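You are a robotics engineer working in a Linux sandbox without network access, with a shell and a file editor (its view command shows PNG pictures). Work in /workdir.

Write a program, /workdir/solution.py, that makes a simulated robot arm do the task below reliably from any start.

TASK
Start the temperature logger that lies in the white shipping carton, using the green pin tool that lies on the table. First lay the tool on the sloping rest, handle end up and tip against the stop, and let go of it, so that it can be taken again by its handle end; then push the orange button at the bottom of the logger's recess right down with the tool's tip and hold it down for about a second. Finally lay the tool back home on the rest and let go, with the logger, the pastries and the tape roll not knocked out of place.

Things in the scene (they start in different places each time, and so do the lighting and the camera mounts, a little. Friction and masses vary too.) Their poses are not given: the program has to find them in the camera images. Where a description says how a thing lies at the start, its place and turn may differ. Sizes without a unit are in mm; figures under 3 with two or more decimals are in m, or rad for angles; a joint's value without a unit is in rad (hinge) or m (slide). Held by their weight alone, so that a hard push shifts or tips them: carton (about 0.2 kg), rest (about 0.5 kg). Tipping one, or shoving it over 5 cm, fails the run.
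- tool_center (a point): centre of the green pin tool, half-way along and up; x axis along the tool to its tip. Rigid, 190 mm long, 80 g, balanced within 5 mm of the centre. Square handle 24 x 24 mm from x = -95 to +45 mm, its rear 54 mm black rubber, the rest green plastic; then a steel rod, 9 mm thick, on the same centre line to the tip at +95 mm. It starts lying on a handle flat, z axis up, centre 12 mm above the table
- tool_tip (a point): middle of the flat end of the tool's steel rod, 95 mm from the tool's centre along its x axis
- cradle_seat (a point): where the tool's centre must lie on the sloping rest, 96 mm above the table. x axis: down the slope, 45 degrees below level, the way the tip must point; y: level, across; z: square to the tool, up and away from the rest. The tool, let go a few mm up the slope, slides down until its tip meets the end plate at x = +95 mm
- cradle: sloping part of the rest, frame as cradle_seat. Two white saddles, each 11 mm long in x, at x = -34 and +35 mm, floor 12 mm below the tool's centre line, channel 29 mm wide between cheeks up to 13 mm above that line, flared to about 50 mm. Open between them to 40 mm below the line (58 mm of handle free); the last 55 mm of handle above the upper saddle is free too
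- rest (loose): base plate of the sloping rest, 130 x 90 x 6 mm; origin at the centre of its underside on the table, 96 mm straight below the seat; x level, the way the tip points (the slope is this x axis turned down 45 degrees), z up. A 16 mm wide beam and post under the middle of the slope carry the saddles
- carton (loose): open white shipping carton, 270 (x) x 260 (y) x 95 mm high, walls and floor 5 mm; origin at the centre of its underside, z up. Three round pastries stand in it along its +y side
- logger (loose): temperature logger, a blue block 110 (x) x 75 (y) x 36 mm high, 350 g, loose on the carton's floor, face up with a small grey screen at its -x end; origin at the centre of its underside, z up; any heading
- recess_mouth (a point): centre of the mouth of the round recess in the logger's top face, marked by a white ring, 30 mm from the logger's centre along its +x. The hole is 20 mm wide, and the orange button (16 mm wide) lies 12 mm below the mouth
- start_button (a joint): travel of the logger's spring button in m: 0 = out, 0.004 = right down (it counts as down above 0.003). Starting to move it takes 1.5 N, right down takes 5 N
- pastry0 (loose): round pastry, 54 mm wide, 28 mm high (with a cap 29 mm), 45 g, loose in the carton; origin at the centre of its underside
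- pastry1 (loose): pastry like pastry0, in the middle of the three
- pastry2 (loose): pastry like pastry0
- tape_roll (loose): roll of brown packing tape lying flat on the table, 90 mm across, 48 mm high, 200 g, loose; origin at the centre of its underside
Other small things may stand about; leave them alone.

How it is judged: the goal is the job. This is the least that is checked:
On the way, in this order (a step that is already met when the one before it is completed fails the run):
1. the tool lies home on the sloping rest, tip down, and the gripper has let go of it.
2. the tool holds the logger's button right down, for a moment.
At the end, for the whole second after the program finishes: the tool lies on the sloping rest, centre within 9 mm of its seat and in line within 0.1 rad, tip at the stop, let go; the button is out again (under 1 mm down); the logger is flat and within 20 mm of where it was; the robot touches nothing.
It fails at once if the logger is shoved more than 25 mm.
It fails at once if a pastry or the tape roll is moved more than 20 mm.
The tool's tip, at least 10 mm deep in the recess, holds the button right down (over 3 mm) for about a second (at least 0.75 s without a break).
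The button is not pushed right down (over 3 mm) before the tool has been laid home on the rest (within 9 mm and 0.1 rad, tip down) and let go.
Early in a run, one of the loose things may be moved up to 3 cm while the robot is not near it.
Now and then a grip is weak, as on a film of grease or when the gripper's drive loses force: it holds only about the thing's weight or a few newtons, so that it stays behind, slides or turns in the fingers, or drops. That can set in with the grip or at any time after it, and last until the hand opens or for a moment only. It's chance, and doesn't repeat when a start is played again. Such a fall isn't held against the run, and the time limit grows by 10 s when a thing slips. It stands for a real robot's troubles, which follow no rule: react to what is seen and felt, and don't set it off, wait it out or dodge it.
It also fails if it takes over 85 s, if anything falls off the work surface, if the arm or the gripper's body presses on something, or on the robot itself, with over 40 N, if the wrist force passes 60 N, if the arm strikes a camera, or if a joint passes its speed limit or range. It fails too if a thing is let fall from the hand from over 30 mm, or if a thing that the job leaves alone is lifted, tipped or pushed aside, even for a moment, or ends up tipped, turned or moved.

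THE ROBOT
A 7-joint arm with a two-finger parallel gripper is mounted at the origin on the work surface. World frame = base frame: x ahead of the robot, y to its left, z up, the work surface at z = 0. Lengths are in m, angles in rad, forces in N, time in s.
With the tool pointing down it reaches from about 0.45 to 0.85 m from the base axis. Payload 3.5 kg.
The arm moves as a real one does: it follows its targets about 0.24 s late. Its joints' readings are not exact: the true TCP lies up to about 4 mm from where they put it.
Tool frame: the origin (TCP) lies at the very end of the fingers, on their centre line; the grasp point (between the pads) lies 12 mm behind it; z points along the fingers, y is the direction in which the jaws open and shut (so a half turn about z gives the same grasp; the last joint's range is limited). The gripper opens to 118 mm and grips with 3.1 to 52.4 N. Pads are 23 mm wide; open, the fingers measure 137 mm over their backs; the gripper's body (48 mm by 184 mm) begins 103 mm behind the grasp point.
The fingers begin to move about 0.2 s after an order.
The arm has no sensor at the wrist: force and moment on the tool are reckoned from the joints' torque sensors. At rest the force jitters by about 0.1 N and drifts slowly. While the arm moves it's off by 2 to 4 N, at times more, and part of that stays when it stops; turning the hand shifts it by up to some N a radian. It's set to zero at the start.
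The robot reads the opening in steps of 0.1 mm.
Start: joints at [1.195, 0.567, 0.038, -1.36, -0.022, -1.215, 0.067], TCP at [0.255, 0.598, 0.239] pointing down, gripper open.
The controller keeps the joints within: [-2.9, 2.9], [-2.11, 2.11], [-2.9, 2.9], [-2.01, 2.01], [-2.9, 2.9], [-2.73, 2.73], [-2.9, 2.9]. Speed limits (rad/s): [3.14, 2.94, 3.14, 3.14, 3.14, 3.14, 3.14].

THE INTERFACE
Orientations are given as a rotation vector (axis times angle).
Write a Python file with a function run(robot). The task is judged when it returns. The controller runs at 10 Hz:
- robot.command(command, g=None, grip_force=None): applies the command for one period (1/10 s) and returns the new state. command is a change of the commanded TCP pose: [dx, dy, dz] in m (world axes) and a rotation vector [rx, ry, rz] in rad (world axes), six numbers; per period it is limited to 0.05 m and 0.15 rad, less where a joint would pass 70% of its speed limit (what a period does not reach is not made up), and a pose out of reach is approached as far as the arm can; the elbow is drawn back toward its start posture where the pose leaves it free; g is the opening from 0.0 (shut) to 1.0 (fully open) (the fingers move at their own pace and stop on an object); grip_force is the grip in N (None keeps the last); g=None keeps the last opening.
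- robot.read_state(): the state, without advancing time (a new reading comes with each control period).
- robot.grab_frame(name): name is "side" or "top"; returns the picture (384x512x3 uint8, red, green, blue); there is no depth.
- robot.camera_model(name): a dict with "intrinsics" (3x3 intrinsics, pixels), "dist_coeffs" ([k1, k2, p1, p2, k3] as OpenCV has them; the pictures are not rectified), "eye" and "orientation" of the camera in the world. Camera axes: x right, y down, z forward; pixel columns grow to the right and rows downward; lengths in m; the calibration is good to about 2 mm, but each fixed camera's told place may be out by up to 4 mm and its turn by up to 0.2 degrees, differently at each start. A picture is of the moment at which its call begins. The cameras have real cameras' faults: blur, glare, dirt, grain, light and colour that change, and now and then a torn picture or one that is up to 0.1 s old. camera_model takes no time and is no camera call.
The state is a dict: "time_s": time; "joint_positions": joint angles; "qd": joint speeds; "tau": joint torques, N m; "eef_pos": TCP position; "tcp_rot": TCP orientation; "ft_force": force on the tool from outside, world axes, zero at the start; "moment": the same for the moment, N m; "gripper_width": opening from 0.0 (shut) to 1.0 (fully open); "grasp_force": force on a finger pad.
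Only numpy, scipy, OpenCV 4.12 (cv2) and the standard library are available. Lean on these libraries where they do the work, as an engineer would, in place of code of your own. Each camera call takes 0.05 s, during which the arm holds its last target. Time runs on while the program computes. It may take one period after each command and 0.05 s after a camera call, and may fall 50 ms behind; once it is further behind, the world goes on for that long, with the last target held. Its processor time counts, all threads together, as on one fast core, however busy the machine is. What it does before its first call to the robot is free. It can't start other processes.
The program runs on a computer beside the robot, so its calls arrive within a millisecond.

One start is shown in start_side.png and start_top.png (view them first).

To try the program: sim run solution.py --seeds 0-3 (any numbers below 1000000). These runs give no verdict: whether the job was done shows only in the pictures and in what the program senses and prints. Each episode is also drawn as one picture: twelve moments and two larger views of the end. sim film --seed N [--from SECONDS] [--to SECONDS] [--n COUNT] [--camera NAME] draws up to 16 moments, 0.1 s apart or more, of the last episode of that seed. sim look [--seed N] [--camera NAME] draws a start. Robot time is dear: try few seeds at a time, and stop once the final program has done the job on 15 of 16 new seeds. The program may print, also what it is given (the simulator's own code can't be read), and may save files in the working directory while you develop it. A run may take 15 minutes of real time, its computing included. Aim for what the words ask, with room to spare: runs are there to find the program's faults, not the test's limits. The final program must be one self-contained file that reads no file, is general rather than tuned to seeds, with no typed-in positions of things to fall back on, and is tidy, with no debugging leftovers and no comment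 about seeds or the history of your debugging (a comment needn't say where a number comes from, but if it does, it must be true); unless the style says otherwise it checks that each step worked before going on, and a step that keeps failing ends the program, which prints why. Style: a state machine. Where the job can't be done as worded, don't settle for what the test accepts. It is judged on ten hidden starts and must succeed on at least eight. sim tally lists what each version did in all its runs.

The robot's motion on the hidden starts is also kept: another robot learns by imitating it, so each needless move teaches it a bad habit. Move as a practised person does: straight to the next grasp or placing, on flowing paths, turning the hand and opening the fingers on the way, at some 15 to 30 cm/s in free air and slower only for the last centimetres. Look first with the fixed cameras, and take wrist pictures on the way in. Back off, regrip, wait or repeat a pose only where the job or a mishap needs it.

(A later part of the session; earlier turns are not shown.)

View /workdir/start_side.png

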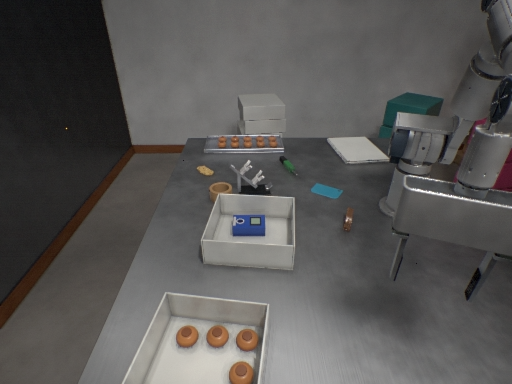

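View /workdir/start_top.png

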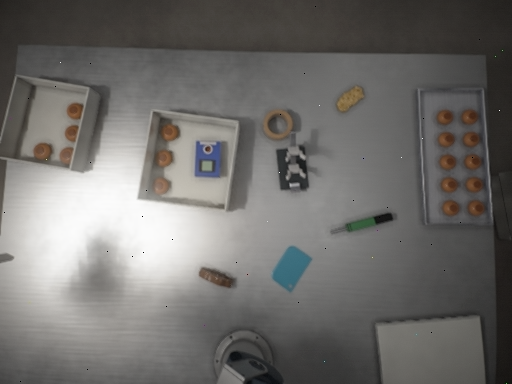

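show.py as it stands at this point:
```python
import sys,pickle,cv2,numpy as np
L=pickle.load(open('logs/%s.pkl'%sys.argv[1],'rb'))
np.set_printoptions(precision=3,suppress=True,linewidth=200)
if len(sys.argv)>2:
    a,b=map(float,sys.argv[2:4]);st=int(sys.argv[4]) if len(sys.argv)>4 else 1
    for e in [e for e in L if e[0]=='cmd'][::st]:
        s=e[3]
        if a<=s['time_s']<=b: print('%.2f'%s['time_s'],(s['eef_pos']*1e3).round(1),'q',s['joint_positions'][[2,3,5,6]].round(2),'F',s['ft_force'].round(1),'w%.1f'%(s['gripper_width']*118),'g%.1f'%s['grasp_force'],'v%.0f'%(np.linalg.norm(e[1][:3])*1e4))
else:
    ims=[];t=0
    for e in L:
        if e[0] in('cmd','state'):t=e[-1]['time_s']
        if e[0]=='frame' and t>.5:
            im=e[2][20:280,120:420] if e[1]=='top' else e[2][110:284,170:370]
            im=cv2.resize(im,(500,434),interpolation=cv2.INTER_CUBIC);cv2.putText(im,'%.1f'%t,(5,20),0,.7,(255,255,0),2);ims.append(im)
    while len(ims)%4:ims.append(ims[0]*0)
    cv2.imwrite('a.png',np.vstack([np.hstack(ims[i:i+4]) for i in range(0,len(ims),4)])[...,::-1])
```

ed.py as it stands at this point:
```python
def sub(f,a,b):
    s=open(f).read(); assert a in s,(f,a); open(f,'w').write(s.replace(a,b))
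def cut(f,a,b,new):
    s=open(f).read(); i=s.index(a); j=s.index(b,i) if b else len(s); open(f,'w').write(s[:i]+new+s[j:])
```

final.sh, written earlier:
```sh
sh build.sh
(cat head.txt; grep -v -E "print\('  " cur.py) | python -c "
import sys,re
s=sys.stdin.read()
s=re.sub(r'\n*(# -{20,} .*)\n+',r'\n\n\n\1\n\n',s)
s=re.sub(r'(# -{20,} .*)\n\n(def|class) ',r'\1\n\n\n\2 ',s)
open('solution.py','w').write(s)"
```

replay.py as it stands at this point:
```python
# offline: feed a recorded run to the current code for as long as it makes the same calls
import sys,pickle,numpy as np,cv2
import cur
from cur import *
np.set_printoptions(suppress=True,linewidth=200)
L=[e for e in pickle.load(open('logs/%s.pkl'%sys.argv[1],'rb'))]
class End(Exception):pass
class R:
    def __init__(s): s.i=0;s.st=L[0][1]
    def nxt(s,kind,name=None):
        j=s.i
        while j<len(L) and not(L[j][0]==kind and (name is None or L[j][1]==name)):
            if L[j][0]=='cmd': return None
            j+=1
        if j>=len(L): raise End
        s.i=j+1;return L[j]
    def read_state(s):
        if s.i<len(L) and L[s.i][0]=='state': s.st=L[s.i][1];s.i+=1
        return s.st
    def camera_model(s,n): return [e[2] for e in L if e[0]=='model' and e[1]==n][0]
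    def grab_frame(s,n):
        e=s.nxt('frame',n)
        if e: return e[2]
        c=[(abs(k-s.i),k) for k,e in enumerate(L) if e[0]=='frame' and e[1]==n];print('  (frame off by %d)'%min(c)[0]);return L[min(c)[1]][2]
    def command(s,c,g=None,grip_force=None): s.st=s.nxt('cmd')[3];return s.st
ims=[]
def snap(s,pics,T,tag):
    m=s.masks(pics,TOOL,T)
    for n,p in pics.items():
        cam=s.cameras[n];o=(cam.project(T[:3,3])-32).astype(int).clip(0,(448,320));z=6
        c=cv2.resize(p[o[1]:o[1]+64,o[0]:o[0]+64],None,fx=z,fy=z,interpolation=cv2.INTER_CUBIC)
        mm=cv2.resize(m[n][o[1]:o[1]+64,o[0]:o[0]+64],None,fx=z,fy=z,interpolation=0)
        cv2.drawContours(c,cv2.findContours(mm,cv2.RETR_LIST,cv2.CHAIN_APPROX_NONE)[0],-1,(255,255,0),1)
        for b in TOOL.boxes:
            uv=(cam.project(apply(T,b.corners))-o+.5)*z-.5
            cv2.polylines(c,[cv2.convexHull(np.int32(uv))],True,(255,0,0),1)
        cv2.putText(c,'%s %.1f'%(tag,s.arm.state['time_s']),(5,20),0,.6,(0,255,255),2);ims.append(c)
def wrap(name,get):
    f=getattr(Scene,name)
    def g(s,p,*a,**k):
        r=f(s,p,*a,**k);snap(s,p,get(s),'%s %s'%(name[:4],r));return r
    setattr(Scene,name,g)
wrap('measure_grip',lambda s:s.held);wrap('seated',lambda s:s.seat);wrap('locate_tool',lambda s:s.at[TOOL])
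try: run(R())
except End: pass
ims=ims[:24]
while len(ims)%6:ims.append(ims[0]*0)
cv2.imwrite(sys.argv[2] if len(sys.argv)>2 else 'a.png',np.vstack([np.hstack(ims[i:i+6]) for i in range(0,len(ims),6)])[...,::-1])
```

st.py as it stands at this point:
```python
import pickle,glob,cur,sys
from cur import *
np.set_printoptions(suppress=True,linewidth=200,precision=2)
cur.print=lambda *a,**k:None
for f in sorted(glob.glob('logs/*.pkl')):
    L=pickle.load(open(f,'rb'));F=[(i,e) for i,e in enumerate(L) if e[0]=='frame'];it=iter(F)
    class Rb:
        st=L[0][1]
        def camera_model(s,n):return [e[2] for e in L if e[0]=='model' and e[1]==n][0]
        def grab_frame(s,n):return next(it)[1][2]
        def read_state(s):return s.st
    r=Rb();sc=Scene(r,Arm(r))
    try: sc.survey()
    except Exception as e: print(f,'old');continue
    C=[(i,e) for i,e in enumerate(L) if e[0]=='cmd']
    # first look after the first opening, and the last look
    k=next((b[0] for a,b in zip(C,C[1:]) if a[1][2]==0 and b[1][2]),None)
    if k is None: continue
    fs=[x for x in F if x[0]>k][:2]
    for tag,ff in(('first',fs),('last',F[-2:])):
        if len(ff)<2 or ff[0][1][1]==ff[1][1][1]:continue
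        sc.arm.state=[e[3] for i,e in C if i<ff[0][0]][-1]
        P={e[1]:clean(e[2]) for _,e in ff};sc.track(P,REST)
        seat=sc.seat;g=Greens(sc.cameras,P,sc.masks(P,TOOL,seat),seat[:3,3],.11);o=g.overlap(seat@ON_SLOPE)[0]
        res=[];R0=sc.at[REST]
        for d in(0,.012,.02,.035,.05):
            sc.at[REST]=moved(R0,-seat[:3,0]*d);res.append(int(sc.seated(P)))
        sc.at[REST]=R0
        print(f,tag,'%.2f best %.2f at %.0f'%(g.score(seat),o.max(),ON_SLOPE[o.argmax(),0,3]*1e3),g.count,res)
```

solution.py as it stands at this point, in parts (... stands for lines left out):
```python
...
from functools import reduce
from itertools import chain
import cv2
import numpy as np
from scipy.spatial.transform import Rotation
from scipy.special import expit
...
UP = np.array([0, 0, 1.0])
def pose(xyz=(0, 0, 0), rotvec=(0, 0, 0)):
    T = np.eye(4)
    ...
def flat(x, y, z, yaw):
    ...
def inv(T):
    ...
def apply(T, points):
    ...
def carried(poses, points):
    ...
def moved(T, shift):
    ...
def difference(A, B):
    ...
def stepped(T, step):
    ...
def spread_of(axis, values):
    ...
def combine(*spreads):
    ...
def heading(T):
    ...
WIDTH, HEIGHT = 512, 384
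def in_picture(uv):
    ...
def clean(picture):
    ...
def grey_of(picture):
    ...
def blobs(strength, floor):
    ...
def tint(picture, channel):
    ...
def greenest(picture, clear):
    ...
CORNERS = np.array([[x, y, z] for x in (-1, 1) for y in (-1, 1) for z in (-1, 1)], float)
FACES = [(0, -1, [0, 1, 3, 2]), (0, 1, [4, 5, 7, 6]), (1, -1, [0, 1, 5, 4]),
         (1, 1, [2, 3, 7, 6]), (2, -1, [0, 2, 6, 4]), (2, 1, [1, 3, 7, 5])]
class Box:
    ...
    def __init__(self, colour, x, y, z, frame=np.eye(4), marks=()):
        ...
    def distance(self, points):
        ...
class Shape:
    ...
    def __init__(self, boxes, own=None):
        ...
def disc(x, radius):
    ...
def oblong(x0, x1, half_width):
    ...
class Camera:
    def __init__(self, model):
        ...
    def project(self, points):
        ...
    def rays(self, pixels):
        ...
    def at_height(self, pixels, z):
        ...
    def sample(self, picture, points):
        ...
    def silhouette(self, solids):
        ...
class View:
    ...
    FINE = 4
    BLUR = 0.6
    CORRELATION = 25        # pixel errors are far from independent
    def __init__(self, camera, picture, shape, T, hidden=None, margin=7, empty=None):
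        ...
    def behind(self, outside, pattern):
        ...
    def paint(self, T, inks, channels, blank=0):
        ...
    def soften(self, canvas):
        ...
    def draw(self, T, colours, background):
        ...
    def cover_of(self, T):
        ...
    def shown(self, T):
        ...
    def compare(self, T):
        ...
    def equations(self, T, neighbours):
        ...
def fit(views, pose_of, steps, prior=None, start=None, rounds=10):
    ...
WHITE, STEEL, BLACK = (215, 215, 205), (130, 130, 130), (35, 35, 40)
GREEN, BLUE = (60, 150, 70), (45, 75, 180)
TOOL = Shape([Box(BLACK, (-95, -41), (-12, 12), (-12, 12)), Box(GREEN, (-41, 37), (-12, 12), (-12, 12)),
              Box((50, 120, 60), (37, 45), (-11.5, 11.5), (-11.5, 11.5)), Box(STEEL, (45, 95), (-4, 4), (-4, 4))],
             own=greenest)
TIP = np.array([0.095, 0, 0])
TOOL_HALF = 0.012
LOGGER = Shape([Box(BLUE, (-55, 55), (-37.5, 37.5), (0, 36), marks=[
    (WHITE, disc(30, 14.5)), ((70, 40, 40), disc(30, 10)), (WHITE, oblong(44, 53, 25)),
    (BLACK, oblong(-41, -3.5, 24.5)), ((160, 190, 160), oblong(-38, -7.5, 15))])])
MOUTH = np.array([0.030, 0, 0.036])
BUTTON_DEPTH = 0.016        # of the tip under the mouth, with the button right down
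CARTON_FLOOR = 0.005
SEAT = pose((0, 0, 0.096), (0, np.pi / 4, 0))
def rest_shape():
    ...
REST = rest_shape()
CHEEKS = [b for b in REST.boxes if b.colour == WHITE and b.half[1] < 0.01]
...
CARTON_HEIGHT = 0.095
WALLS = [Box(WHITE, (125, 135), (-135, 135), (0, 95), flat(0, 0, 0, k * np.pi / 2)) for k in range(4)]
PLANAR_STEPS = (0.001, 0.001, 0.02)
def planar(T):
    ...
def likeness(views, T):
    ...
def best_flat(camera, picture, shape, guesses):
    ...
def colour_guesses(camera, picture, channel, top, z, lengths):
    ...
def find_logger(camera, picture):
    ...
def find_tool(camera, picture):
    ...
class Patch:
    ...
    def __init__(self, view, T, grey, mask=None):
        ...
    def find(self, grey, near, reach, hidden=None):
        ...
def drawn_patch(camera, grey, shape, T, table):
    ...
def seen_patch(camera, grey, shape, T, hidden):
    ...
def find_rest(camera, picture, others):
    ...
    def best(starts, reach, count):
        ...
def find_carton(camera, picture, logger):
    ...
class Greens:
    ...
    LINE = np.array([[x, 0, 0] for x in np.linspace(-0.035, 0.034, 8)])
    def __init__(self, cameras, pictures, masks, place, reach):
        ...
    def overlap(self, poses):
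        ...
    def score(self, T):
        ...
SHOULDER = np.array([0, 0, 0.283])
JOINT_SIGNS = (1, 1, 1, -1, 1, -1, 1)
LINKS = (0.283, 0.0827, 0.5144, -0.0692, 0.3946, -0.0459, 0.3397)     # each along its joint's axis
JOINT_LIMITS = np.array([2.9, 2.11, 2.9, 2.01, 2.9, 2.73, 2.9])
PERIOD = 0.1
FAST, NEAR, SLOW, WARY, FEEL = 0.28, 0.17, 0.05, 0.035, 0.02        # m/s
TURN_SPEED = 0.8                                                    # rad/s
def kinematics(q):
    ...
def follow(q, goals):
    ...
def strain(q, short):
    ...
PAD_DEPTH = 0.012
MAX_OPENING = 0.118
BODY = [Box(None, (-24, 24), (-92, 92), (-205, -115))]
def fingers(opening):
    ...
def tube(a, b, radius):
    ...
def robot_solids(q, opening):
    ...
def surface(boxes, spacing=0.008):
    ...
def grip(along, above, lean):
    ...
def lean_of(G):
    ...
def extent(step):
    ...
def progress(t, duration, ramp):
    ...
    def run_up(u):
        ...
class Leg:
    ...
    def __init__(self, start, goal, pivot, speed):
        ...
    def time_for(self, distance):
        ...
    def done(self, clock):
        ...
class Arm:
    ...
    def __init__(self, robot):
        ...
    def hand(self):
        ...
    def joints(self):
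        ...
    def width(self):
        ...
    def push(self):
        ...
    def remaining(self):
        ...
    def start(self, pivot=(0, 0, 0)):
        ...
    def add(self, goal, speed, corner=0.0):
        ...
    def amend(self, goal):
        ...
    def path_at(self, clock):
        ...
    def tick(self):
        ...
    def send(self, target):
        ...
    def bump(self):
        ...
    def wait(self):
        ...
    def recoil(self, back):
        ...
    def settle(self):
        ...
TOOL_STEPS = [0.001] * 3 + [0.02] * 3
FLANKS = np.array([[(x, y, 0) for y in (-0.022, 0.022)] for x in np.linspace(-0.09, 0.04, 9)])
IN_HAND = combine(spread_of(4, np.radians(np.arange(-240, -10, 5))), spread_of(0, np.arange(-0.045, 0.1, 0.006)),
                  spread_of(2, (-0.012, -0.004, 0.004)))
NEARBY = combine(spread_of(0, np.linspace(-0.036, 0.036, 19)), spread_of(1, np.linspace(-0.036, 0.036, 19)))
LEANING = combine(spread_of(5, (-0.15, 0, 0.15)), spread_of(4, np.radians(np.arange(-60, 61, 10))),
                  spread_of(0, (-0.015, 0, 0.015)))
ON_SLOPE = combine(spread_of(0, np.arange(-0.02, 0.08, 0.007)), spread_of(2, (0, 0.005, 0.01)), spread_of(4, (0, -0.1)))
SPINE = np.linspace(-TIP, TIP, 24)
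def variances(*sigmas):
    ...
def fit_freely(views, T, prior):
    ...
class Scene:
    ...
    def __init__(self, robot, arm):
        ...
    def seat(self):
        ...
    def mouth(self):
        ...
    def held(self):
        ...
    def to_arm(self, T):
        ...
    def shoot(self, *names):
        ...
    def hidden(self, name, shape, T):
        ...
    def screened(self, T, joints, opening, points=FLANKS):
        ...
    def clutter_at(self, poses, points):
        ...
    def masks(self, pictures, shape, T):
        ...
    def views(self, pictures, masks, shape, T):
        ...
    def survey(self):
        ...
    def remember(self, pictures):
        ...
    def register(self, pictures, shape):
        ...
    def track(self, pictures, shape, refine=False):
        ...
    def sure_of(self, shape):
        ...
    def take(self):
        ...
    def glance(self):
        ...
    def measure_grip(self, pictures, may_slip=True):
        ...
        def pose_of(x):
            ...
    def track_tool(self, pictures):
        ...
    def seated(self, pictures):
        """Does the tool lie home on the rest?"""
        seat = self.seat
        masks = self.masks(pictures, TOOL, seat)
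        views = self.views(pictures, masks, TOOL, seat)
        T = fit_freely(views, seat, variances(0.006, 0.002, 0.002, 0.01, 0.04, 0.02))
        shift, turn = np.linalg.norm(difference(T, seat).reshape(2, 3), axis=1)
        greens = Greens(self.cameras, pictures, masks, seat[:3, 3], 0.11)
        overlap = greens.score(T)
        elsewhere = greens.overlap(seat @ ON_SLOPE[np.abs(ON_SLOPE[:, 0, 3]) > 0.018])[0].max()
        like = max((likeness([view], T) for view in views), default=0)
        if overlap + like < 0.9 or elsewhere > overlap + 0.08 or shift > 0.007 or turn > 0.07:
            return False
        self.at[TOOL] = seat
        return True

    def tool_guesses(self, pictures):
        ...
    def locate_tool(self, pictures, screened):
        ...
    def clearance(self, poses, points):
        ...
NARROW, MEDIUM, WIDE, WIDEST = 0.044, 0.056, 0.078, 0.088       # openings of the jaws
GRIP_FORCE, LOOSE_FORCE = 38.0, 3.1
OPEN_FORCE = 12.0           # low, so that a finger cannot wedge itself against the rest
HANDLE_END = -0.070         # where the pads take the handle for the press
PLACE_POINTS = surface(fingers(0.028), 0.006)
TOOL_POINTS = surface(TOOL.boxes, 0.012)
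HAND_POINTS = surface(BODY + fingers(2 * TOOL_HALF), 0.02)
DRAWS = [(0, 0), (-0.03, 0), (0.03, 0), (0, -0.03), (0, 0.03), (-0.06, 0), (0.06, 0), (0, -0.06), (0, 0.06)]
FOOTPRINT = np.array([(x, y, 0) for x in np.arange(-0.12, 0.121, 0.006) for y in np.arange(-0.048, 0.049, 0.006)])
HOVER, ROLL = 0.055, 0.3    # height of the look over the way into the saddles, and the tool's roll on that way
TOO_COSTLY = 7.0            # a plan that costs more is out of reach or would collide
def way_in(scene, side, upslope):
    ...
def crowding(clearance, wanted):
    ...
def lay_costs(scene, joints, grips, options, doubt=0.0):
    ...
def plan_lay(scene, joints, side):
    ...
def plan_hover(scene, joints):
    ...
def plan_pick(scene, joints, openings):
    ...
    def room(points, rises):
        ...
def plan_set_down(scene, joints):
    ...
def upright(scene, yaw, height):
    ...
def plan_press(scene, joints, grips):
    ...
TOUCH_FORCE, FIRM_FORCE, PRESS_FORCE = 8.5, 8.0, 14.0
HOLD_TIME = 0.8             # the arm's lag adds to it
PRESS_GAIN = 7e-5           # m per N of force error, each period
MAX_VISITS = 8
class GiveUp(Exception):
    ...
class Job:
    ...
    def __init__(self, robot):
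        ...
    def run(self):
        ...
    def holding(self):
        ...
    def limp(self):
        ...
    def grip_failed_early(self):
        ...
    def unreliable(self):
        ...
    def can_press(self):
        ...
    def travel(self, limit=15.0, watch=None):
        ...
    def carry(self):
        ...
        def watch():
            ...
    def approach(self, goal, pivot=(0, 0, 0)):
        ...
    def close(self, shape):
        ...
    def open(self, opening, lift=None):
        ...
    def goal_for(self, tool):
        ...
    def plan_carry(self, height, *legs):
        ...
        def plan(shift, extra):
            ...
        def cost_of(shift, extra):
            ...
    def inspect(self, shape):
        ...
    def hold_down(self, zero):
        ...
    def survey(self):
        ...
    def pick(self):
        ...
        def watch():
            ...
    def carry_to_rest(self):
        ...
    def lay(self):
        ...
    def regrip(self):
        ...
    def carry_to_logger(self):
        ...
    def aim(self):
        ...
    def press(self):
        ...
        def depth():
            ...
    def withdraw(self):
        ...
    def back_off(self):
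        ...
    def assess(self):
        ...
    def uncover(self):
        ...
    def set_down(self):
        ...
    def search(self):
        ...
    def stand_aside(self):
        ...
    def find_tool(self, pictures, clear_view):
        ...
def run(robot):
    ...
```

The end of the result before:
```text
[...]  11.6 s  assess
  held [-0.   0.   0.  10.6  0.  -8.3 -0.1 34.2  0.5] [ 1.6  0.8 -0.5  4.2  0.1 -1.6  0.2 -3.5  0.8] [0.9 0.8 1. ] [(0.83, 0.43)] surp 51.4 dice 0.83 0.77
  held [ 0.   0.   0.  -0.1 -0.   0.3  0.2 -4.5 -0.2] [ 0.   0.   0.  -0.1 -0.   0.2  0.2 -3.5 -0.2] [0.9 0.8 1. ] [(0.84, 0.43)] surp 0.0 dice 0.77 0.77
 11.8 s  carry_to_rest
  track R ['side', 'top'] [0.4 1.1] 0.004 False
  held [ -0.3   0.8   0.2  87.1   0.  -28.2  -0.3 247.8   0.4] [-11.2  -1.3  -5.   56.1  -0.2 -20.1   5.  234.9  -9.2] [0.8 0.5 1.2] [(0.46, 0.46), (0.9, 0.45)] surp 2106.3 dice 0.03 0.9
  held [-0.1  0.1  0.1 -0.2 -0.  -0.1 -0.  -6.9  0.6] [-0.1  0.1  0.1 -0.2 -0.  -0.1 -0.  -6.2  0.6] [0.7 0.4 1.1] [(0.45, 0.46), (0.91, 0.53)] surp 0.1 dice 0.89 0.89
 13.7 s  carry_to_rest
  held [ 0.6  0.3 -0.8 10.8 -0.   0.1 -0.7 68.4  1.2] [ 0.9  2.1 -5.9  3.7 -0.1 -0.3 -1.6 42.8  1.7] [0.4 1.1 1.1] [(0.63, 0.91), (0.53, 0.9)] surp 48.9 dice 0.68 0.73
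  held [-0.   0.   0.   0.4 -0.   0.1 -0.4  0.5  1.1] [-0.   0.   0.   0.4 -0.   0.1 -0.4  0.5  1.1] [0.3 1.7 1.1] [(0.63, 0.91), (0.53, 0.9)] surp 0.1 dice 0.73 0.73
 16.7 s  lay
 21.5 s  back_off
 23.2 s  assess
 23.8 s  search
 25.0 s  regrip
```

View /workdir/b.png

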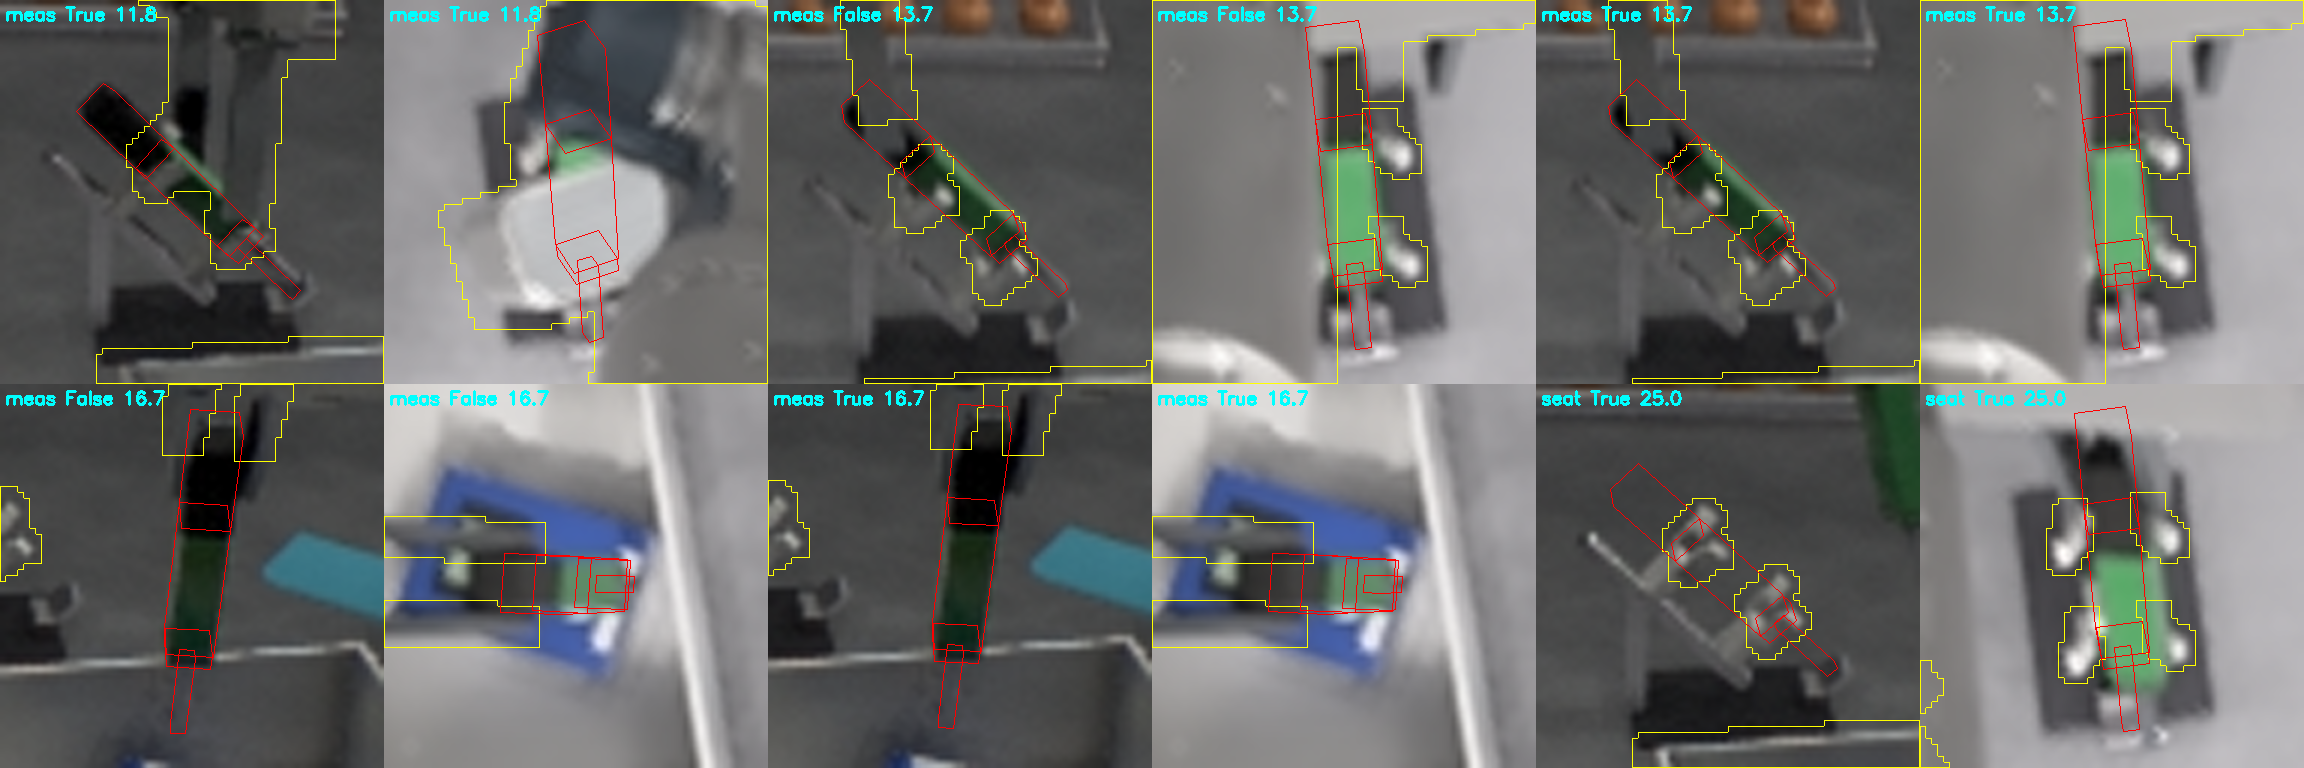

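```bash
cd /workdir; export OPENBLAS_NUM_THREADS=1; sed 's/^import cur$/import old as cur/; s/^from cur import/from old import/' replay.py > replay_old.py; python replay_old.py 9348 a.png | grep -E "lift|s  |track|held" | head -24| cut -c1-240; python -c "
import cv2;a=cv2.imread('a.png');cv2.imwrite('b.png',a[384:1152])"; python show.py 9348 16 17.6;python show.py 9348 20 23.5 2; sed -i 's/^from cur import \*/from cur import *\nfrom builtins import print/' st.py; sed -i "s/^        res=\[\];R0/        m=sc.masks(P,TOOL,seat);vs=sc.views(P,m,TOOL,seat);fit_freely(vs,seat,variances(0.006, 0.002, 0.002, 0.01, 0.04, 0.02));print([(round(float(v.match),2),round(float(v.seen),2)) for v in vs],end=' ')\n&/; s/for d in(0,.012,.02,.035,.05)/for d in(0,)/" st.py; python st.py
```

View /workdir/b.png

```text
  0.0 s  survey
  0.2 s  pick
  track T ['top'] 0.92 0.93 469.0 [ 4. -1.]
  track R ['side'] [15.3 17.7] -0.002 True
  track T ['side'] 0.85 0.91 89.0 [-5. -3.]
  held [-0.3  0.5 -1.   0.2 -0.  -0.1 -0.1  2.4 -0.4] [-0.3  0.5 -1.   0.2 -0.  -0.1 -0.1  2.4 -0.4] [1.4 2.6 3.8] [(0.9, 0.25)] surp 0.3 dice 0.62 0.63
  6.2 s  carry_to_rest
  held [  0.5  -1.2  -4.4  -2.5  -0.    3.9   1.2 -11.4   0. ] [ 0.5 -1.3 -3.9 -2.  -0.   3.3  1.  -6.3 -0.5] [0.7 0.5 1.2] [(0.8, 0.74), (0.74, 0.47)] surp 4.4 dice 0.86 0.86
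  9.2 s  lay
 11.6 s  regrip
  track L ['side', 'top'] [-0. -0.] 0.002 False
 13.1 s  carry_to_logger
 17.2 s  aim
  held [  4.2   0.2  -0.5   7.2  -0.1 -18.8  -0.   69.2   0.4] [  3.8 -11.5  -0.1   6.8  -0.   -4.5   1.   28.9  -1.1] [0.3 1.1 1.2] [(0.67, 0.77), (0.52, 0.83)] surp 87.6 dice 0.6 0.74
  held [ 0.1  0.  -0.1  0.2 -0.1  0.6  0.3 -6.2  0.7] [ 0.1  0.  -0.1  0.2 -0.1  0.6  0.3 -5.7  0.7] [0.3 1.7 0.8] [(0.64, 0.8), (0.53, 0.84)] surp 0.2 dice 0.75 0.76
 17.5 s  carry_to_logger
 19.0 s  aim
  held [ 0.4 -0.2 -0.1 -3.6 -0.1  0.1  0.5 22.9 -0.6] [ 0.4 -0.5  0.3 -2.  -0.1  0.5  0.4 12.1 -0.6] [0.3 1.6 0.8] [(0.62, 0.79), (0.55, 0.81)] surp 9.5 dice 0.76 0.75
 19.1 s  press
  track R ['side', 'top'] [-0.1  0.9] -0.001 False
  held the button for 0.8 s, last with 21 N
 23.1 s  carry_to_rest
  held [  1.5  -0.9  -1.4  -3.7   0.3  10.    0.2 100.7  -0.5] [ 0.8 -0.7  1.4 -1.3  0.1  7.3  1.9 79.1 -0.9] [0.6 0.6 1.1] [(0.48, 0.68), (0.91, 0.59)] surp 66.7 dice 0.77 0.9
  held [-0.1 -0.1 -0.6 -0.2 -0.  -0.   0.4 -1.4  0.3] [-0.1 -0.1 -0.6 -0.2 -0.  -0.   0.4 -1.3  0.3] [0.5 0.4 1. ] [(0.53, 0.69), (0.92, 0.59)] surp 0.3 dice 0.88 0.88
16.02 [453.3 128.5 297.1] q [-0.4  -1.64 -1.35  1.99] F [-1.1 -4.4  4.2] w23.8 g38.0 v135
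16.12 [446.7 140.9 298.6] q [-0.41 -1.62 -1.39  2.09] F [-2.8 -4.4  0.2] w23.8 g38.0 v99
16.23 [440.5 152.6 298.7] q [-0.41 -1.6  -1.42  2.17] F [-3.1 -3.6  2.2] w23.8 g38.0 v81
16.38 [434.1 164.3 295.5] q [-0.41 -1.58 -1.45  2.26] F [-3.1 -3.5  1.1] w23.8 g38.0 v205
16.48 [432.4 167.5 290. ] q [-0.41 -1.58 -1.45  2.3 ] F [-3.1 -3.3  1.7] w23.8 g38.0 v167
16.57 [432.6 170.1 278.5] q [-0.41 -1.59 -1.43  2.32] F [-2.4 -2.1  3. ] w23.8 g38.0 v135
16.68 [430.3 172.5 261.7] q [-0.4  -1.61 -1.4   2.34] F [-3.2 -2.7  2.2] w23.8 g38.0 v73
16.77 [428.4 174.5 247.9] q [-0.39 -1.63 -1.38  2.36] F [-3.5 -3.9  1.8] w23.8 g38.0 v18
16.88 [427.5 174.9 239.2] q [-0.38 -1.64 -1.36  2.37] F [-3.5 -3.1  2.5] w23.8 g38.0 v0
16.98 [427.1 174.7 234.7] q [-0.38 -1.65 -1.35  2.37] F [-3.8 -1.5  3. ] w23.8 g38.0 v0
17.07 [426.7 174.6 232.3] q [-0.37 -1.65 -1.35  2.38] F [-3.6 -3.   2.4] w23.8 g38.0 v0
17.18 [426.8 174.2 231. ] q [-0.36 -1.65 -1.35  2.38] F [-3.  -2.6  2.8] w23.8 g38.0 v0
20.00 [424.  187.2 221.2] q [-0.27 -1.69 -1.31  2.42] F [-4.4 -3.9  2.8] w23.8 g38.0 v17
20.20 [423.9 186.9 214.8] q [-0.26 -1.69 -1.29  2.42] F [-3.7 -4.   2.9] w23.8 g38.0 v20
20.40 [423.9 186.9 210.7] q [-0.26 -1.7  -1.28  2.43] F [-3.9 -4.2  1.9] w23.8 g38.0 v20
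20.60 [423.8 186.9 206.6] q [-0.25 -1.71 -1.27  2.43] F [-2.6 -3.2  2.7] w23.8 g38.0 v20
20.80 [423.9 186.8 202.8] q [-0.25 -1.71 -1.27  2.44] F [-4.6 -1.7  6.1] w23.8 g38.0 v16
21.00 [423.8 187.2 199. ] q [-0.24 -1.72 -1.26  2.44] F [-2.5 -3.7  1.6] w23.8 g38.0 v8
21.20 [423.9 187.1 197. ] q [-0.24 -1.72 -1.26  2.45] F [-2.1 -2.1  1.9] w23.8 g38.0 v10
21.40 [423.9 187.  195.1] q [-0.23 -1.72 -1.25  2.45] F [-2.2 -1.7  2.6] w23.8 g38.0 v10
21.60 [423.9 187.  193.1] q [-0.23 -1.72 -1.25  2.45] F [-2.8 -1.2  2.2] w23.8 g38.0 v10
21.80 [423.9 186.9 191.3] q [-0.23 -1.73 -1.24  2.45] F [-3.7 -1.   4.6] w23.8 g38.0 v10
22.00 [423.9 186.9 189.4] q [-0.22 -1.73 -1.24  2.46] F [-3.3 -0.8  7.1] w23.8 g38.0 v10
22.20 [424.  186.7 187.7] q [-0.22 -1.73 -1.24  2.46] F [-3.9  0.4 13.7] w23.8 g38.0 v8
22.56 [424.4 186.6 187.4] q [-0.22 -1.73 -1.24  2.46] F [-4.3  0.5 19.3] w23.8 g38.0 v1
22.76 [424.5 186.7 187.4] q [-0.22 -1.73 -1.24  2.46] F [-4.1  0.9 20.7] w23.8 g38.0 v2
22.96 [424.7 186.8 187.3] q [-0.22 -1.73 -1.24  2.46] F [-4.9  1.4 22.8] w23.8 g38.0 v4
23.16 [424.7 186.7 187.2] q [-0.21 -1.73 -1.24  2.46] F [-5.   0.7 21.6] w23.8 g38.0 v37
23.36 [423.1 185.9 190.4] q [-0.21 -1.73 -1.25  2.46] F [-1.7 -2.9  2.2] w23.8 g38.0 v211
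[(0.54, 0.48), (0.93, 0.84)] logs/11139.pkl last 0.88 best 0.89 at 1 264 [1]
[(0.95, 0.44), (0.36, 0.21)] logs/11867.pkl first 0.87 best 0.92 at 8 136 [1]
[(0.82, 0.48), (0.83, 0.82)] logs/11867.pkl last 0.91 best 0.92 at 8 322 [1]
[(0.92, 0.15)] logs/15106.pkl first 0.93 best 0.93 at -6 241 [1]
[(0.9, 0.35), (0.93, 0.73)] logs/15106.pkl last 0.90 best 0.91 at 1 254 [1]
[(0.62, 0.28), (0.13, 0.18)] logs/17206.pkl first 0.42 best 0.43 at -6 215 [1]
[(0.6, 0.54), (0.1, 0.74)] logs/17206.pkl last 0.23 best 0.24 at -6 350 [1]
[(0.35, 0.47), (0.42, 0.66)] logs/19204.pkl last 0.58 best 0.75 at 29 272 [1]
[(0.82, 0.39), (0.94, 0.27)] logs/21565.pkl first 0.76 best 0.86 at 8 78 [1]
[(0.61, 0.6)] logs/21565.pkl last 0.84 best 0.92 at -6 135 [1]
[(0.69, 0.59), (0.89, 0.54)] logs/24692.pkl last 0.91 best 0.91 at 1 310 [1]
[(0.29, 0.28), (0.91, 0.52)] logs/28489.pkl first 0.91 best 0.92 at 1 296 [1]
[(0.59, 0.48), (0.92, 0.76)] logs/28489.pkl last 0.85 best 0.89 at 8 303 [1]
[(0.44, 0.43), (0.74, 0.24)] logs/30495.pkl first 0.71 best 0.92 at 8 61 [1]
[(0.48, 0.48), (0.93, 0.63)] logs/30495.pkl last 0.86 best 0.88 at 15 239 [1]
[(0.91, 0.33), (0.85, 0.47)] logs/4254.pkl first 0.92 best 0.92 at 8 350 [1]
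[(0.87, 0.61), (0.83, 0.48)] logs/4254.pkl last 0.90 best 0.91 at 1 341 [1]
[(0.67, 0.44)] logs/44492.pkl first 0.90 best 0.88 at -6 80 [1]
[(0.78, 0.57), (0.9, 0.6)] logs/44492.pkl last 0.86 best 0.87 at 8 304 [1]
[(0.5, 0.38), (0.69, 0.22)] logs/46302.pkl first 0.81 best 0.90 at 8 140 [1]
[(0.58, 0.61), (0.96, 0.44)] logs/46302.pkl last 0.85 best 0.87 at 8 248 [1]
[(0.82, 0.45)] logs/47886.pkl first 0.85 best 0.92 at 1 120 [1]
[(0.9, 0.53), (0.91, 0.56)] logs/47886.pkl last 0.90 best 0.91 at 1 269 [1]
[(0.78, 0.4), (0.83, 0.28)] logs/55671.pkl first 0.88 best 0.92 at 8 176 [1]
[(0.65, 0.54), (0.75, 0.86)] logs/55671.pkl last 0.88 best 0.89 at 8 313 [1]
[(0.15, 0.25), (-0.04, 0.82)] logs/57043.pkl first 0.00 best 0.00 at -20 45 [0]
[(0.61, 0.42), (0.45, 0.6)] logs/57043.pkl last 0.44 best 0.43 at 1 239 [1]
[(0.81, 0.46), (0.44, 0.29)] logs/5731.pkl first 0.76 best 0.88 at 8 101 [1]
[(0.75, 0.57), (0.8, 0.55)] logs/5731.pkl last 0.81 best 0.88 at 1 371 [1]
[(0.06, 0.38)] logs/62423.pkl first 0.64 best 0.84 at 29 71 [0]
[(0.87, 0.52), (0.13, 0.5)] logs/62423.pkl last 0.85 best 0.88 at 1 195 [1]
[(0.46, 0.44), (0.43, 0.64)] logs/62556.pkl first 0.83 best 0.91 at 8 181 [1]
[(0.66, 0.47), (0.77, 0.82)] logs/62556.pkl last 0.83 best 0.84 at 8 281 [1]
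[(0.78, 0.25)] logs/65431.pkl first 0.88 best 0.91 at -13 81 [1]
[(0.42, 0.47)] logs/65431.pkl last 0.89 best 0.91 at -13 81 [1]
[(0.28, 0.41)] logs/67933.pkl first 0.77 best 0.93 at 15 73 [1]
[(0.47, 0.41), (0.92, 0.79)] logs/67933.pkl last 0.85 best 0.87 at 8 221 [1]
[(0.71, 0.35), (0.76, 0.59)] logs/71273.pkl first 0.80 best 0.90 at 15 166 [1]
[(0.71, 0.36), (0.88, 0.75)] logs/71273.pkl last 0.94 best 0.95 at 8 256 [1]
[(0.55, 0.25), (0.92, 0.54)] logs/84764.pkl first 0.85 best 0.88 at 1 332 [1]
[(0.76, 0.46), (0.9, 0.66)] logs/84764.pkl last 0.90 best 0.94 at 8 329 [1]
[(0.86, 0.41)] logs/85244.pkl first 0.87 best 0.87 at 8 102 [1]
[(0.73, 0.46), (0.88, 0.72)] logs/85244.pkl last 0.90 best 0.91 at 8 338 [1]
[(0.59, 0.38), (0.8, 0.58)] logs/86834.pkl first 0.81 best 0.92 at 8 190 [1]
[(0.5, 0.57), (0.88, 0.72)] logs/86834.pkl last 0.79 best 0.81 at 1 285 [1]
[(0.89, 0.32)] logs/88097.pkl first 0.89 best 0.93 at -6 94 [1]
[(0.92, 0.58)] logs/88097.pkl last 0.92 best 0.94 at 1 99 [1]
[(-0.24, 0.47), (-0.02, 0.43)] logs/90193.pkl first 0.10 best 0.33 at 57 427 [0]
[(-0.29, 0.63), (-0.07, 0.86)] logs/90193.pkl last 0.00 best 0.00 at -20 444 [0]
[(0.67, 0.45)] logs/9348.pkl first 0.80 best 0.91 at 8 109 [1]
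[(0.65, 0.47), (0.91, 0.49)] logs/9348.pkl last 0.90 best 0.92 at 1 297 [1]
[(0.85, 0.4)] logs/95719.pkl first 0.85 best 0.87 at 15 120 [1]
[(0.79, 0.41), (0.87, 0.77)] logs/95719.pkl last 0.85 best 0.85 at 8 323 [1]
[(0.78, 0.28), (0.82, 0.53)] logs/96346.pkl first 0.89 best 0.92 at 8 383 [1]
[(0.8, 0.53), (0.85, 0.59)] logs/96346.pkl last 0.90 best 0.94 at 1 376 [1]
```

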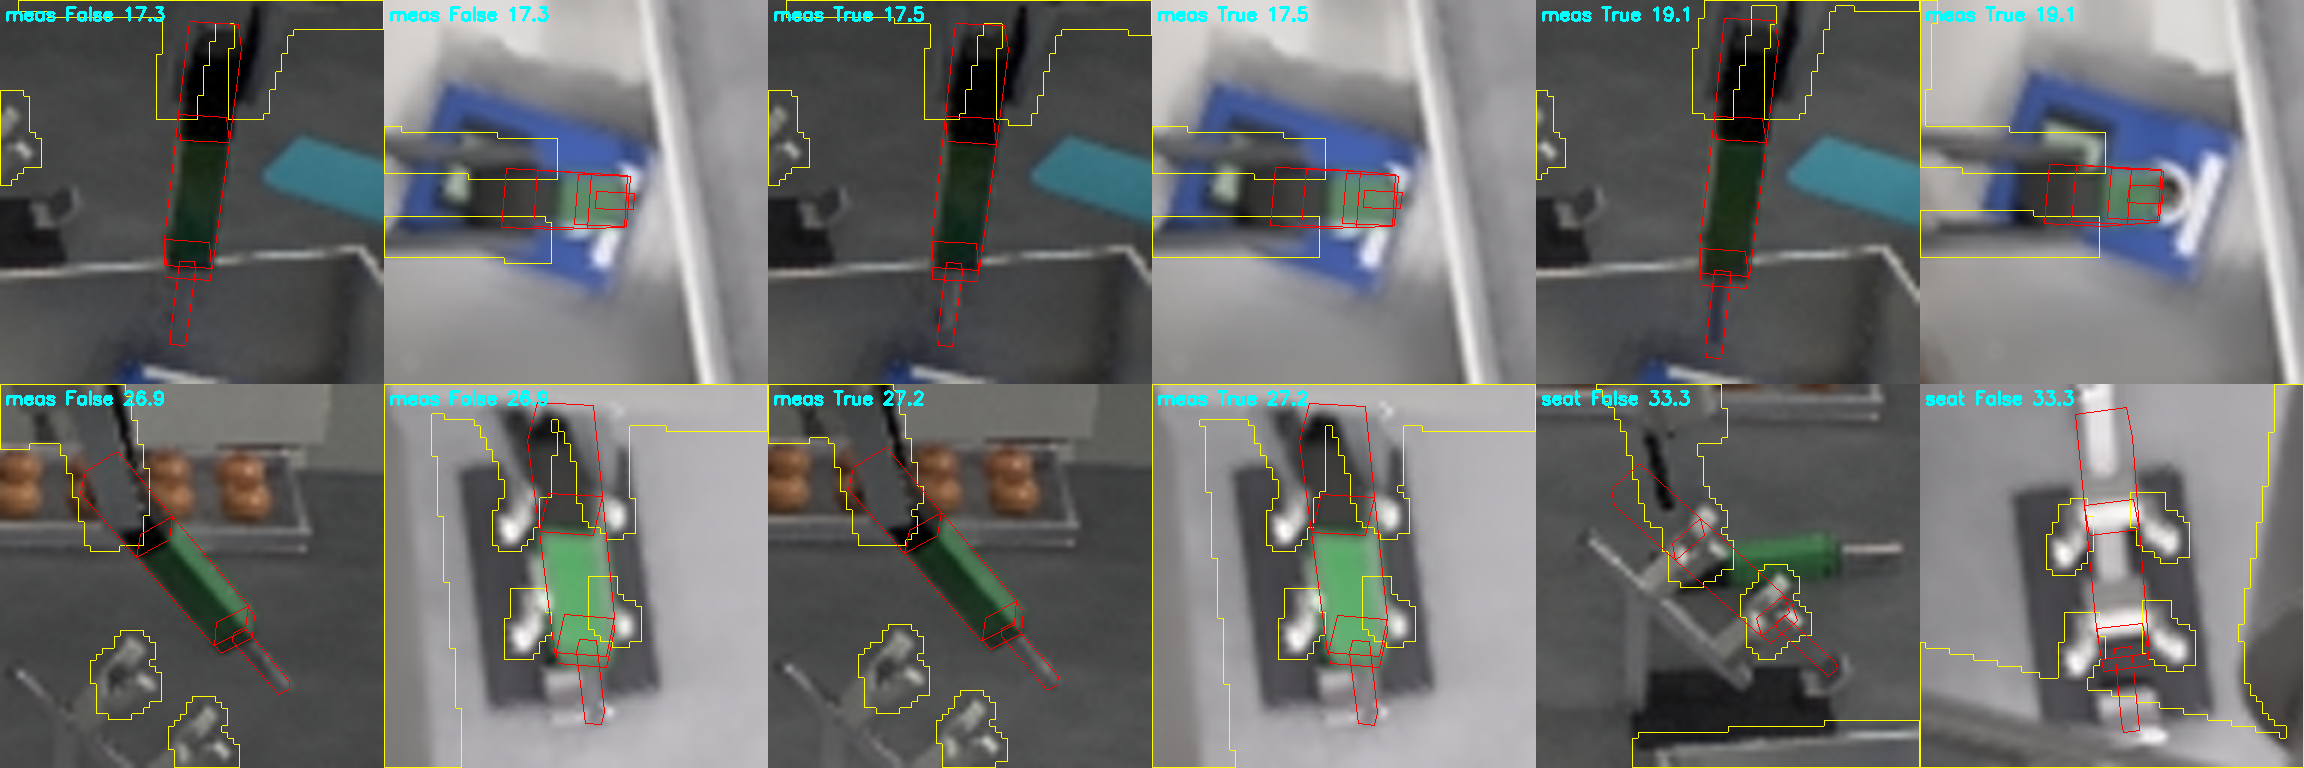

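```bash
cd /workdir; export OPENBLAS_NUM_THREADS=1; python - <<'E'
from ed import *
sub('scene.py',"""        if overlap + like < 0.9 or elsewhere > overlap + 0.08 or shift""","""        denied = any(view.seen > 0.3 and view.match < 0.12 for view in views)
        if denied or overlap + like < 0.9 or elsewhere > overlap + 0.08 or shift""")
E
sh final.sh; awk 'length>120' solution.py; cat > r.sh <<'E'
sim run dev.py --seeds $1 | grep -v -E "patch|track T|->|  hold |track.*False|drawn" | sed -E 's/held \[[^]]*\] /held /' | cut -c1-190
E
sh r.sh 110,114
```

```text
seed 110: ran (61.6 s, 5.4 s of it while the program computed)
  peaks (forces smoothed over 0.04 s; joint_speed as a share of its limit): {'wrist_N': 28.01, 'joint_speed': 0.41}
  printed:
    id 62423 []
      0.0 s  survey
      0.2 s  pick
      pick [16.  0. -0.] 35.0 0.0 0.4 0.078
      track R ['side'] [-13.2 -19.7] -0.012 True
      held [-0.   0.7 -0.5  0.2  0.  -0.1 -0.3 -3.8  0.3] [2.2 1.1 3.6] [(0.59, 0.65)] surp 0.2 dice 0.8 0.78
      6.2 s  carry_to_rest
      hover 1 [-0.15  0.  ] 0.0 [1.35, 0.45]
      held [ 0.6 -0.5  4.5  0.3 -0.1  3.4  0.  -2.6  0.8] [0.6 0.6 1.1] [(0.35, 0.69), (0.69, 0.5)] surp 17.1 dice 0.68 0.79
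      held [ 0.1 -0.2  0.1 -0.1 -0.1 -0.2  0.5  1.1  0.9] [0.5 0.4 0.8] [(0.36, 0.71), (0.56, 0.49)] surp -0.0 dice 0.76 0.76
      9.4 s  uncover
     10.9 s  assess
      held [-0.5 -1.  -0.1 -0.3  0.  -0.4  2.   1.   2.1] [0.5 0.4 0.7] [(0.54, 0.74), (0.35, 0.61)] surp 1.9 dice 0.78 0.8
     11.2 s  carry_to_rest
      hover 1 [-0.15  0.  ] 0.0 [1.35, 0.36]
      held [ 0.3  0.   0.2 -0.3 -0.   0.3  1.6 -0.3  0.5] [0.6 0.5 0.7] [(0.34, 0.71), (0.62, 0.5)] surp 0.4 dice 0.8 0.8
     12.7 s  lay
      seated [ 1.6  0.1  0.4 -0.1 16.1 -0.1] [(-0.45, 0.42)] 0.49 0.77
      seated [-0.6 -0.  -0.4 -0.1 12.9 -1.4] [(-0.48, 0.44)] 0.4 0.77
      seated [ 0.7 -0.1 -0.2  0.  16.  -1.4] [(-0.48, 0.43)] 0.46 0.78
     15.4 s  search
      seated [ 2.1  0.1 -0.1  0.2 13.6  1. ] [(-0.47, 0.42)] 0.46 0.78
      located [540. 155. 144.] [-177.  -65.] [0.72, 0.62]
     15.7 s  stand_aside
      seated [-5.   3.3  2.2 -0.1 10.  19.4] [(-0.73, 0.49), (-0.46, 0.9)] 0.29 0.63
      located [545. -14.  70.] [-164.   41.] [1.6, 1.37]
     18.4 s  pick
      pick [34.  0.  2.] 50.0 1.51 122.35 0.044
      track R ['side'] [  5.6 -10.4] 0.105 True
      held [-0.  -0.   0.1  0.2  0.   0.2 -0.1  1.4 -0.1] [1.1 1.1 1.1] [(0.73, 0.15)] surp 0.1 dice 0.87 0.86
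     23.5 s  carry_to_rest
      hover 1 [-0.3   0.15] 0.0 [49.51, 49.42]
     23.5 s  set_down
      spot [0.03 0.   0.5 ] 0.38
     27.6 s  back_off
     28.5 s  assess
     28.8 s  search
      seated [-5.2 -0.5 -0.1  0.1  3.6  3.8] [(-0.46, 0.45), (-0.22, 0.9)] 0.0 0.0
     29.0 s  pick
      pick [16.  0. -0.] 35.0 0.0 0.34 0.044
      held [-1.8  2.6 -1.7 -0.3 -0.1 -0.5 -0.3 -3.7 -0.3] [1.  0.8 1.4] [(0.69, 0.5), (0.56, 0.3)] surp 5.0 dice 0.73 0.83
     33.5 s  carry_to_rest
      hover 1 [-0.15  0.  ] 0.0 [1.64, 0.21]
      held [ 0.1 -3.7  1.1  2.3  0.2  8.   1.7  1.2  0.6] [0.8 0.6 1. ] [(0.59, 0.63), (0.71, 0.43)] surp 93.3 dice 0.6 0.87
      held [ 0.4 -0.2 -0.   0.8 -0.1 -0.1  1.5 -0.1  0.8] [0.6 0.5 1. ] [(0.58, 0.63), (0.74, 0.43)] surp 0.5 dice 0.86 0.86
     37.0 s  uncover
     38.4 s  assess
      held [ 0.5  0.1 -0.4 -1.7 -0.1 -0.6  1.1 22.8 -0.6] [0.6 0.5 0.9] [(0.57, 0.68), (0.26, 0.57)] surp 13.0 dice 0.84 0.82
     38.7 s  carry_to_rest
      hover 1 [-0.15  0.  ] 0.0 [3.08, 2.07]
      held [ -0.3   0.6  -0.2  -0.2   0.   -1.5   1.4 -13.3  -0.6] [0.6 0.6 1. ] [(0.31, 0.65), (0.68, 0.47)] surp 2.1 dice 0.79 0.79
     40.3 s  lay
      seated [ 2.9  0.4  2.4 -1.2 -5.9  3.9] [(0.33, 0.4)] 0.82 0.85
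     42.6 s  regrip
      press 65.0 -60.0 0.33
     44.4 s  carry_to_logger
     47.7 s  aim
      held [ -2.1  -0.3   1.6 -12.7   0.2   1.5  -0.   -3.5   2.4] [0.7 1.5 1.7] [(0.72, 0.44)] surp 26.0 dice 0.61 0.73
      the tool has shifted in the fingers
      held [-0.1 -0.3 -0.2  1.8  0.   2.6 -0.1 11.2  0.1] [0.7 1.5 1.6] [(0.71, 0.46)] surp 1.5 dice 0.74 0.72
     48.0 s  press
      contact [ 0.   0.4 10.7] 15.0 [-1.7  0.3 -0.8 -1.2 -1.3 -1.3 -0.3 -0.6 14.7]
      the tip has missed the recess
     49.4 s  back_off
     49.8 s  assess
      held [-0.2  0.  -0.5 -0.5 -0.   0.3 -0.1 -2.4  0.9] [0.7 1.4 1.5] [(0.69, 0.47)] surp 0.7 dice 0.8 0.79
     50.3 s  aim
      held [ 0.1 -0.2 -0.2 -0.2  0.   0.3 -0.2 -3.8  0.7] [0.6 1.4 1.4] [(0.71, 0.46)] surp 0.7 dice 0.76 0.75
     50.5 s  press
      contact [-0.1  9.7 -5.2] 8.7 [-2.9 -0.  -0.5 -0.2 -0.7 -0.4 -0.8 -0.4]
      held the button for 0.8 s, last with 15 N
     53.7 s  carry_to_rest
      hover -1 [0. 0.] 0.0 [1.23, 1.22]
      held [-1.  -3.1 -4.7  7.8  0.3 -2.5 -3.2 -7.5  3.1] [0.8 0.5 0.9] [(0.37, 0.61), (0.8, 0.49)] surp 47.0 dice 0.77 0.86
      held [ 0.2 -0.1  0.1  0.6  0.   0.   0.2 -9.1 -0.5] [0.7 0.4 1. ] [(0.37, 0.62), (0.84, 0.51)] surp 0.2 dice 0.87 0.87
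     57.1 s  lay
     59.2 s  withdraw
      seated [-3.1 -2.4  2.9 -0.8 -3.6 -0.8] [(0.19, 0.4), (0.93, 0.77)] 0.87 0.78
    Done: the button has been held down and the tool is home.
seed 114: ran (30.62 s, 2.17 s of it while the program computed)
  peaks (forces smoothed over 0.04 s; joint_speed as a share of its limit): {'wrist_N': 25.77, 'joint_speed': 0.47}
  printed:
    id 90193 []
      0.0 s  survey
      0.2 s  pick
      pick [-63.   0.  -0.] 35.0 0.0 0.0 0.078
      track R ['top'] [  1.7 -29.8] 0.001 True
      held [-2.2  0.  -0.1  0.3 -0.1 -0.   0.4 -0.6 -1.1] [0.8 2.8 4. ] [(0.89, 0.77)] surp 0.4 dice 0.95 0.92
      6.6 s  carry_to_rest
      hover 1 [ 0.   -0.25] 0.0 [0.11, 0.0]
      lift (array([-0.0065821 , -0.02926903,  0.        ]), 0.03) 0.5
      bumped into something: [ 2.2  6.8 21.4] N
      7.1 s  assess
      held [-0.3 -1.1  0.9  1.3 -0.1  0.1  0.5 -1.9 -1.6] [0.7 2.4 3.9] [(0.89, 0.78)] surp 2.4 dice 0.93 0.94
      7.3 s  carry_to_rest
      hover 1 [ 0.   -0.25] 0.0 [0.12, 0.0]
      lift (array([-0.01331997, -0.05850281,  0.        ]), 0.03) 0.8
      held [-0.2 -4.  -3.2  2.   0.   4.3 -0.   6.4 -1. ] [0.7 0.5 1.2] [(0.92, 0.79), (0.66, 0.5)] surp 3.1 dice 0.77 0.93
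     12.0 s  lay
      seated [ 1.   0.8  1.4 -1.6 14.1  2.6] [(0.84, 0.37), (0.87, 0.36)] 0.9 0.8
     14.1 s  regrip
      press 75.0 -60.0 0.3
     15.9 s  carry_to_logger
     19.2 s  aim
      held [ 1.   0.1  0.1 -2.9 -0.2 -1.8  0.5 -6.1 -1.3] [0.4 0.8 1.1] [(0.88, 0.65), (0.75, 0.54)] surp 5.6 dice 0.85 0.79
     19.3 s  press
      contact [  0.5   0.4 -13.6] 14.3 [ 0.4 -0.9 -0.5 -1.  -0.8 -2.3  0.3 -0.2]
      held the button for 0.8 s, last with 20 N
     22.6 s  carry_to_rest
      hover -1 [0.3 0. ] 0.0 [0.0, 0.0]
      held [-2.1 -1.3  1.8  0.6 -0.1  0.7 -0.  -9.1 -1.6] [0.8 0.6 0.9] [(0.93, 0.66), (0.84, 0.46)] surp 4.3 dice 0.85 0.9
     25.8 s  lay
     28.2 s  withdraw
      seated [  2.   -0.3   1.3  -1.3 -12.9   1.7] [(0.94, 0.61)] 0.87 0.81
    Done: the button has been held down and the tool is home.
2 run
```

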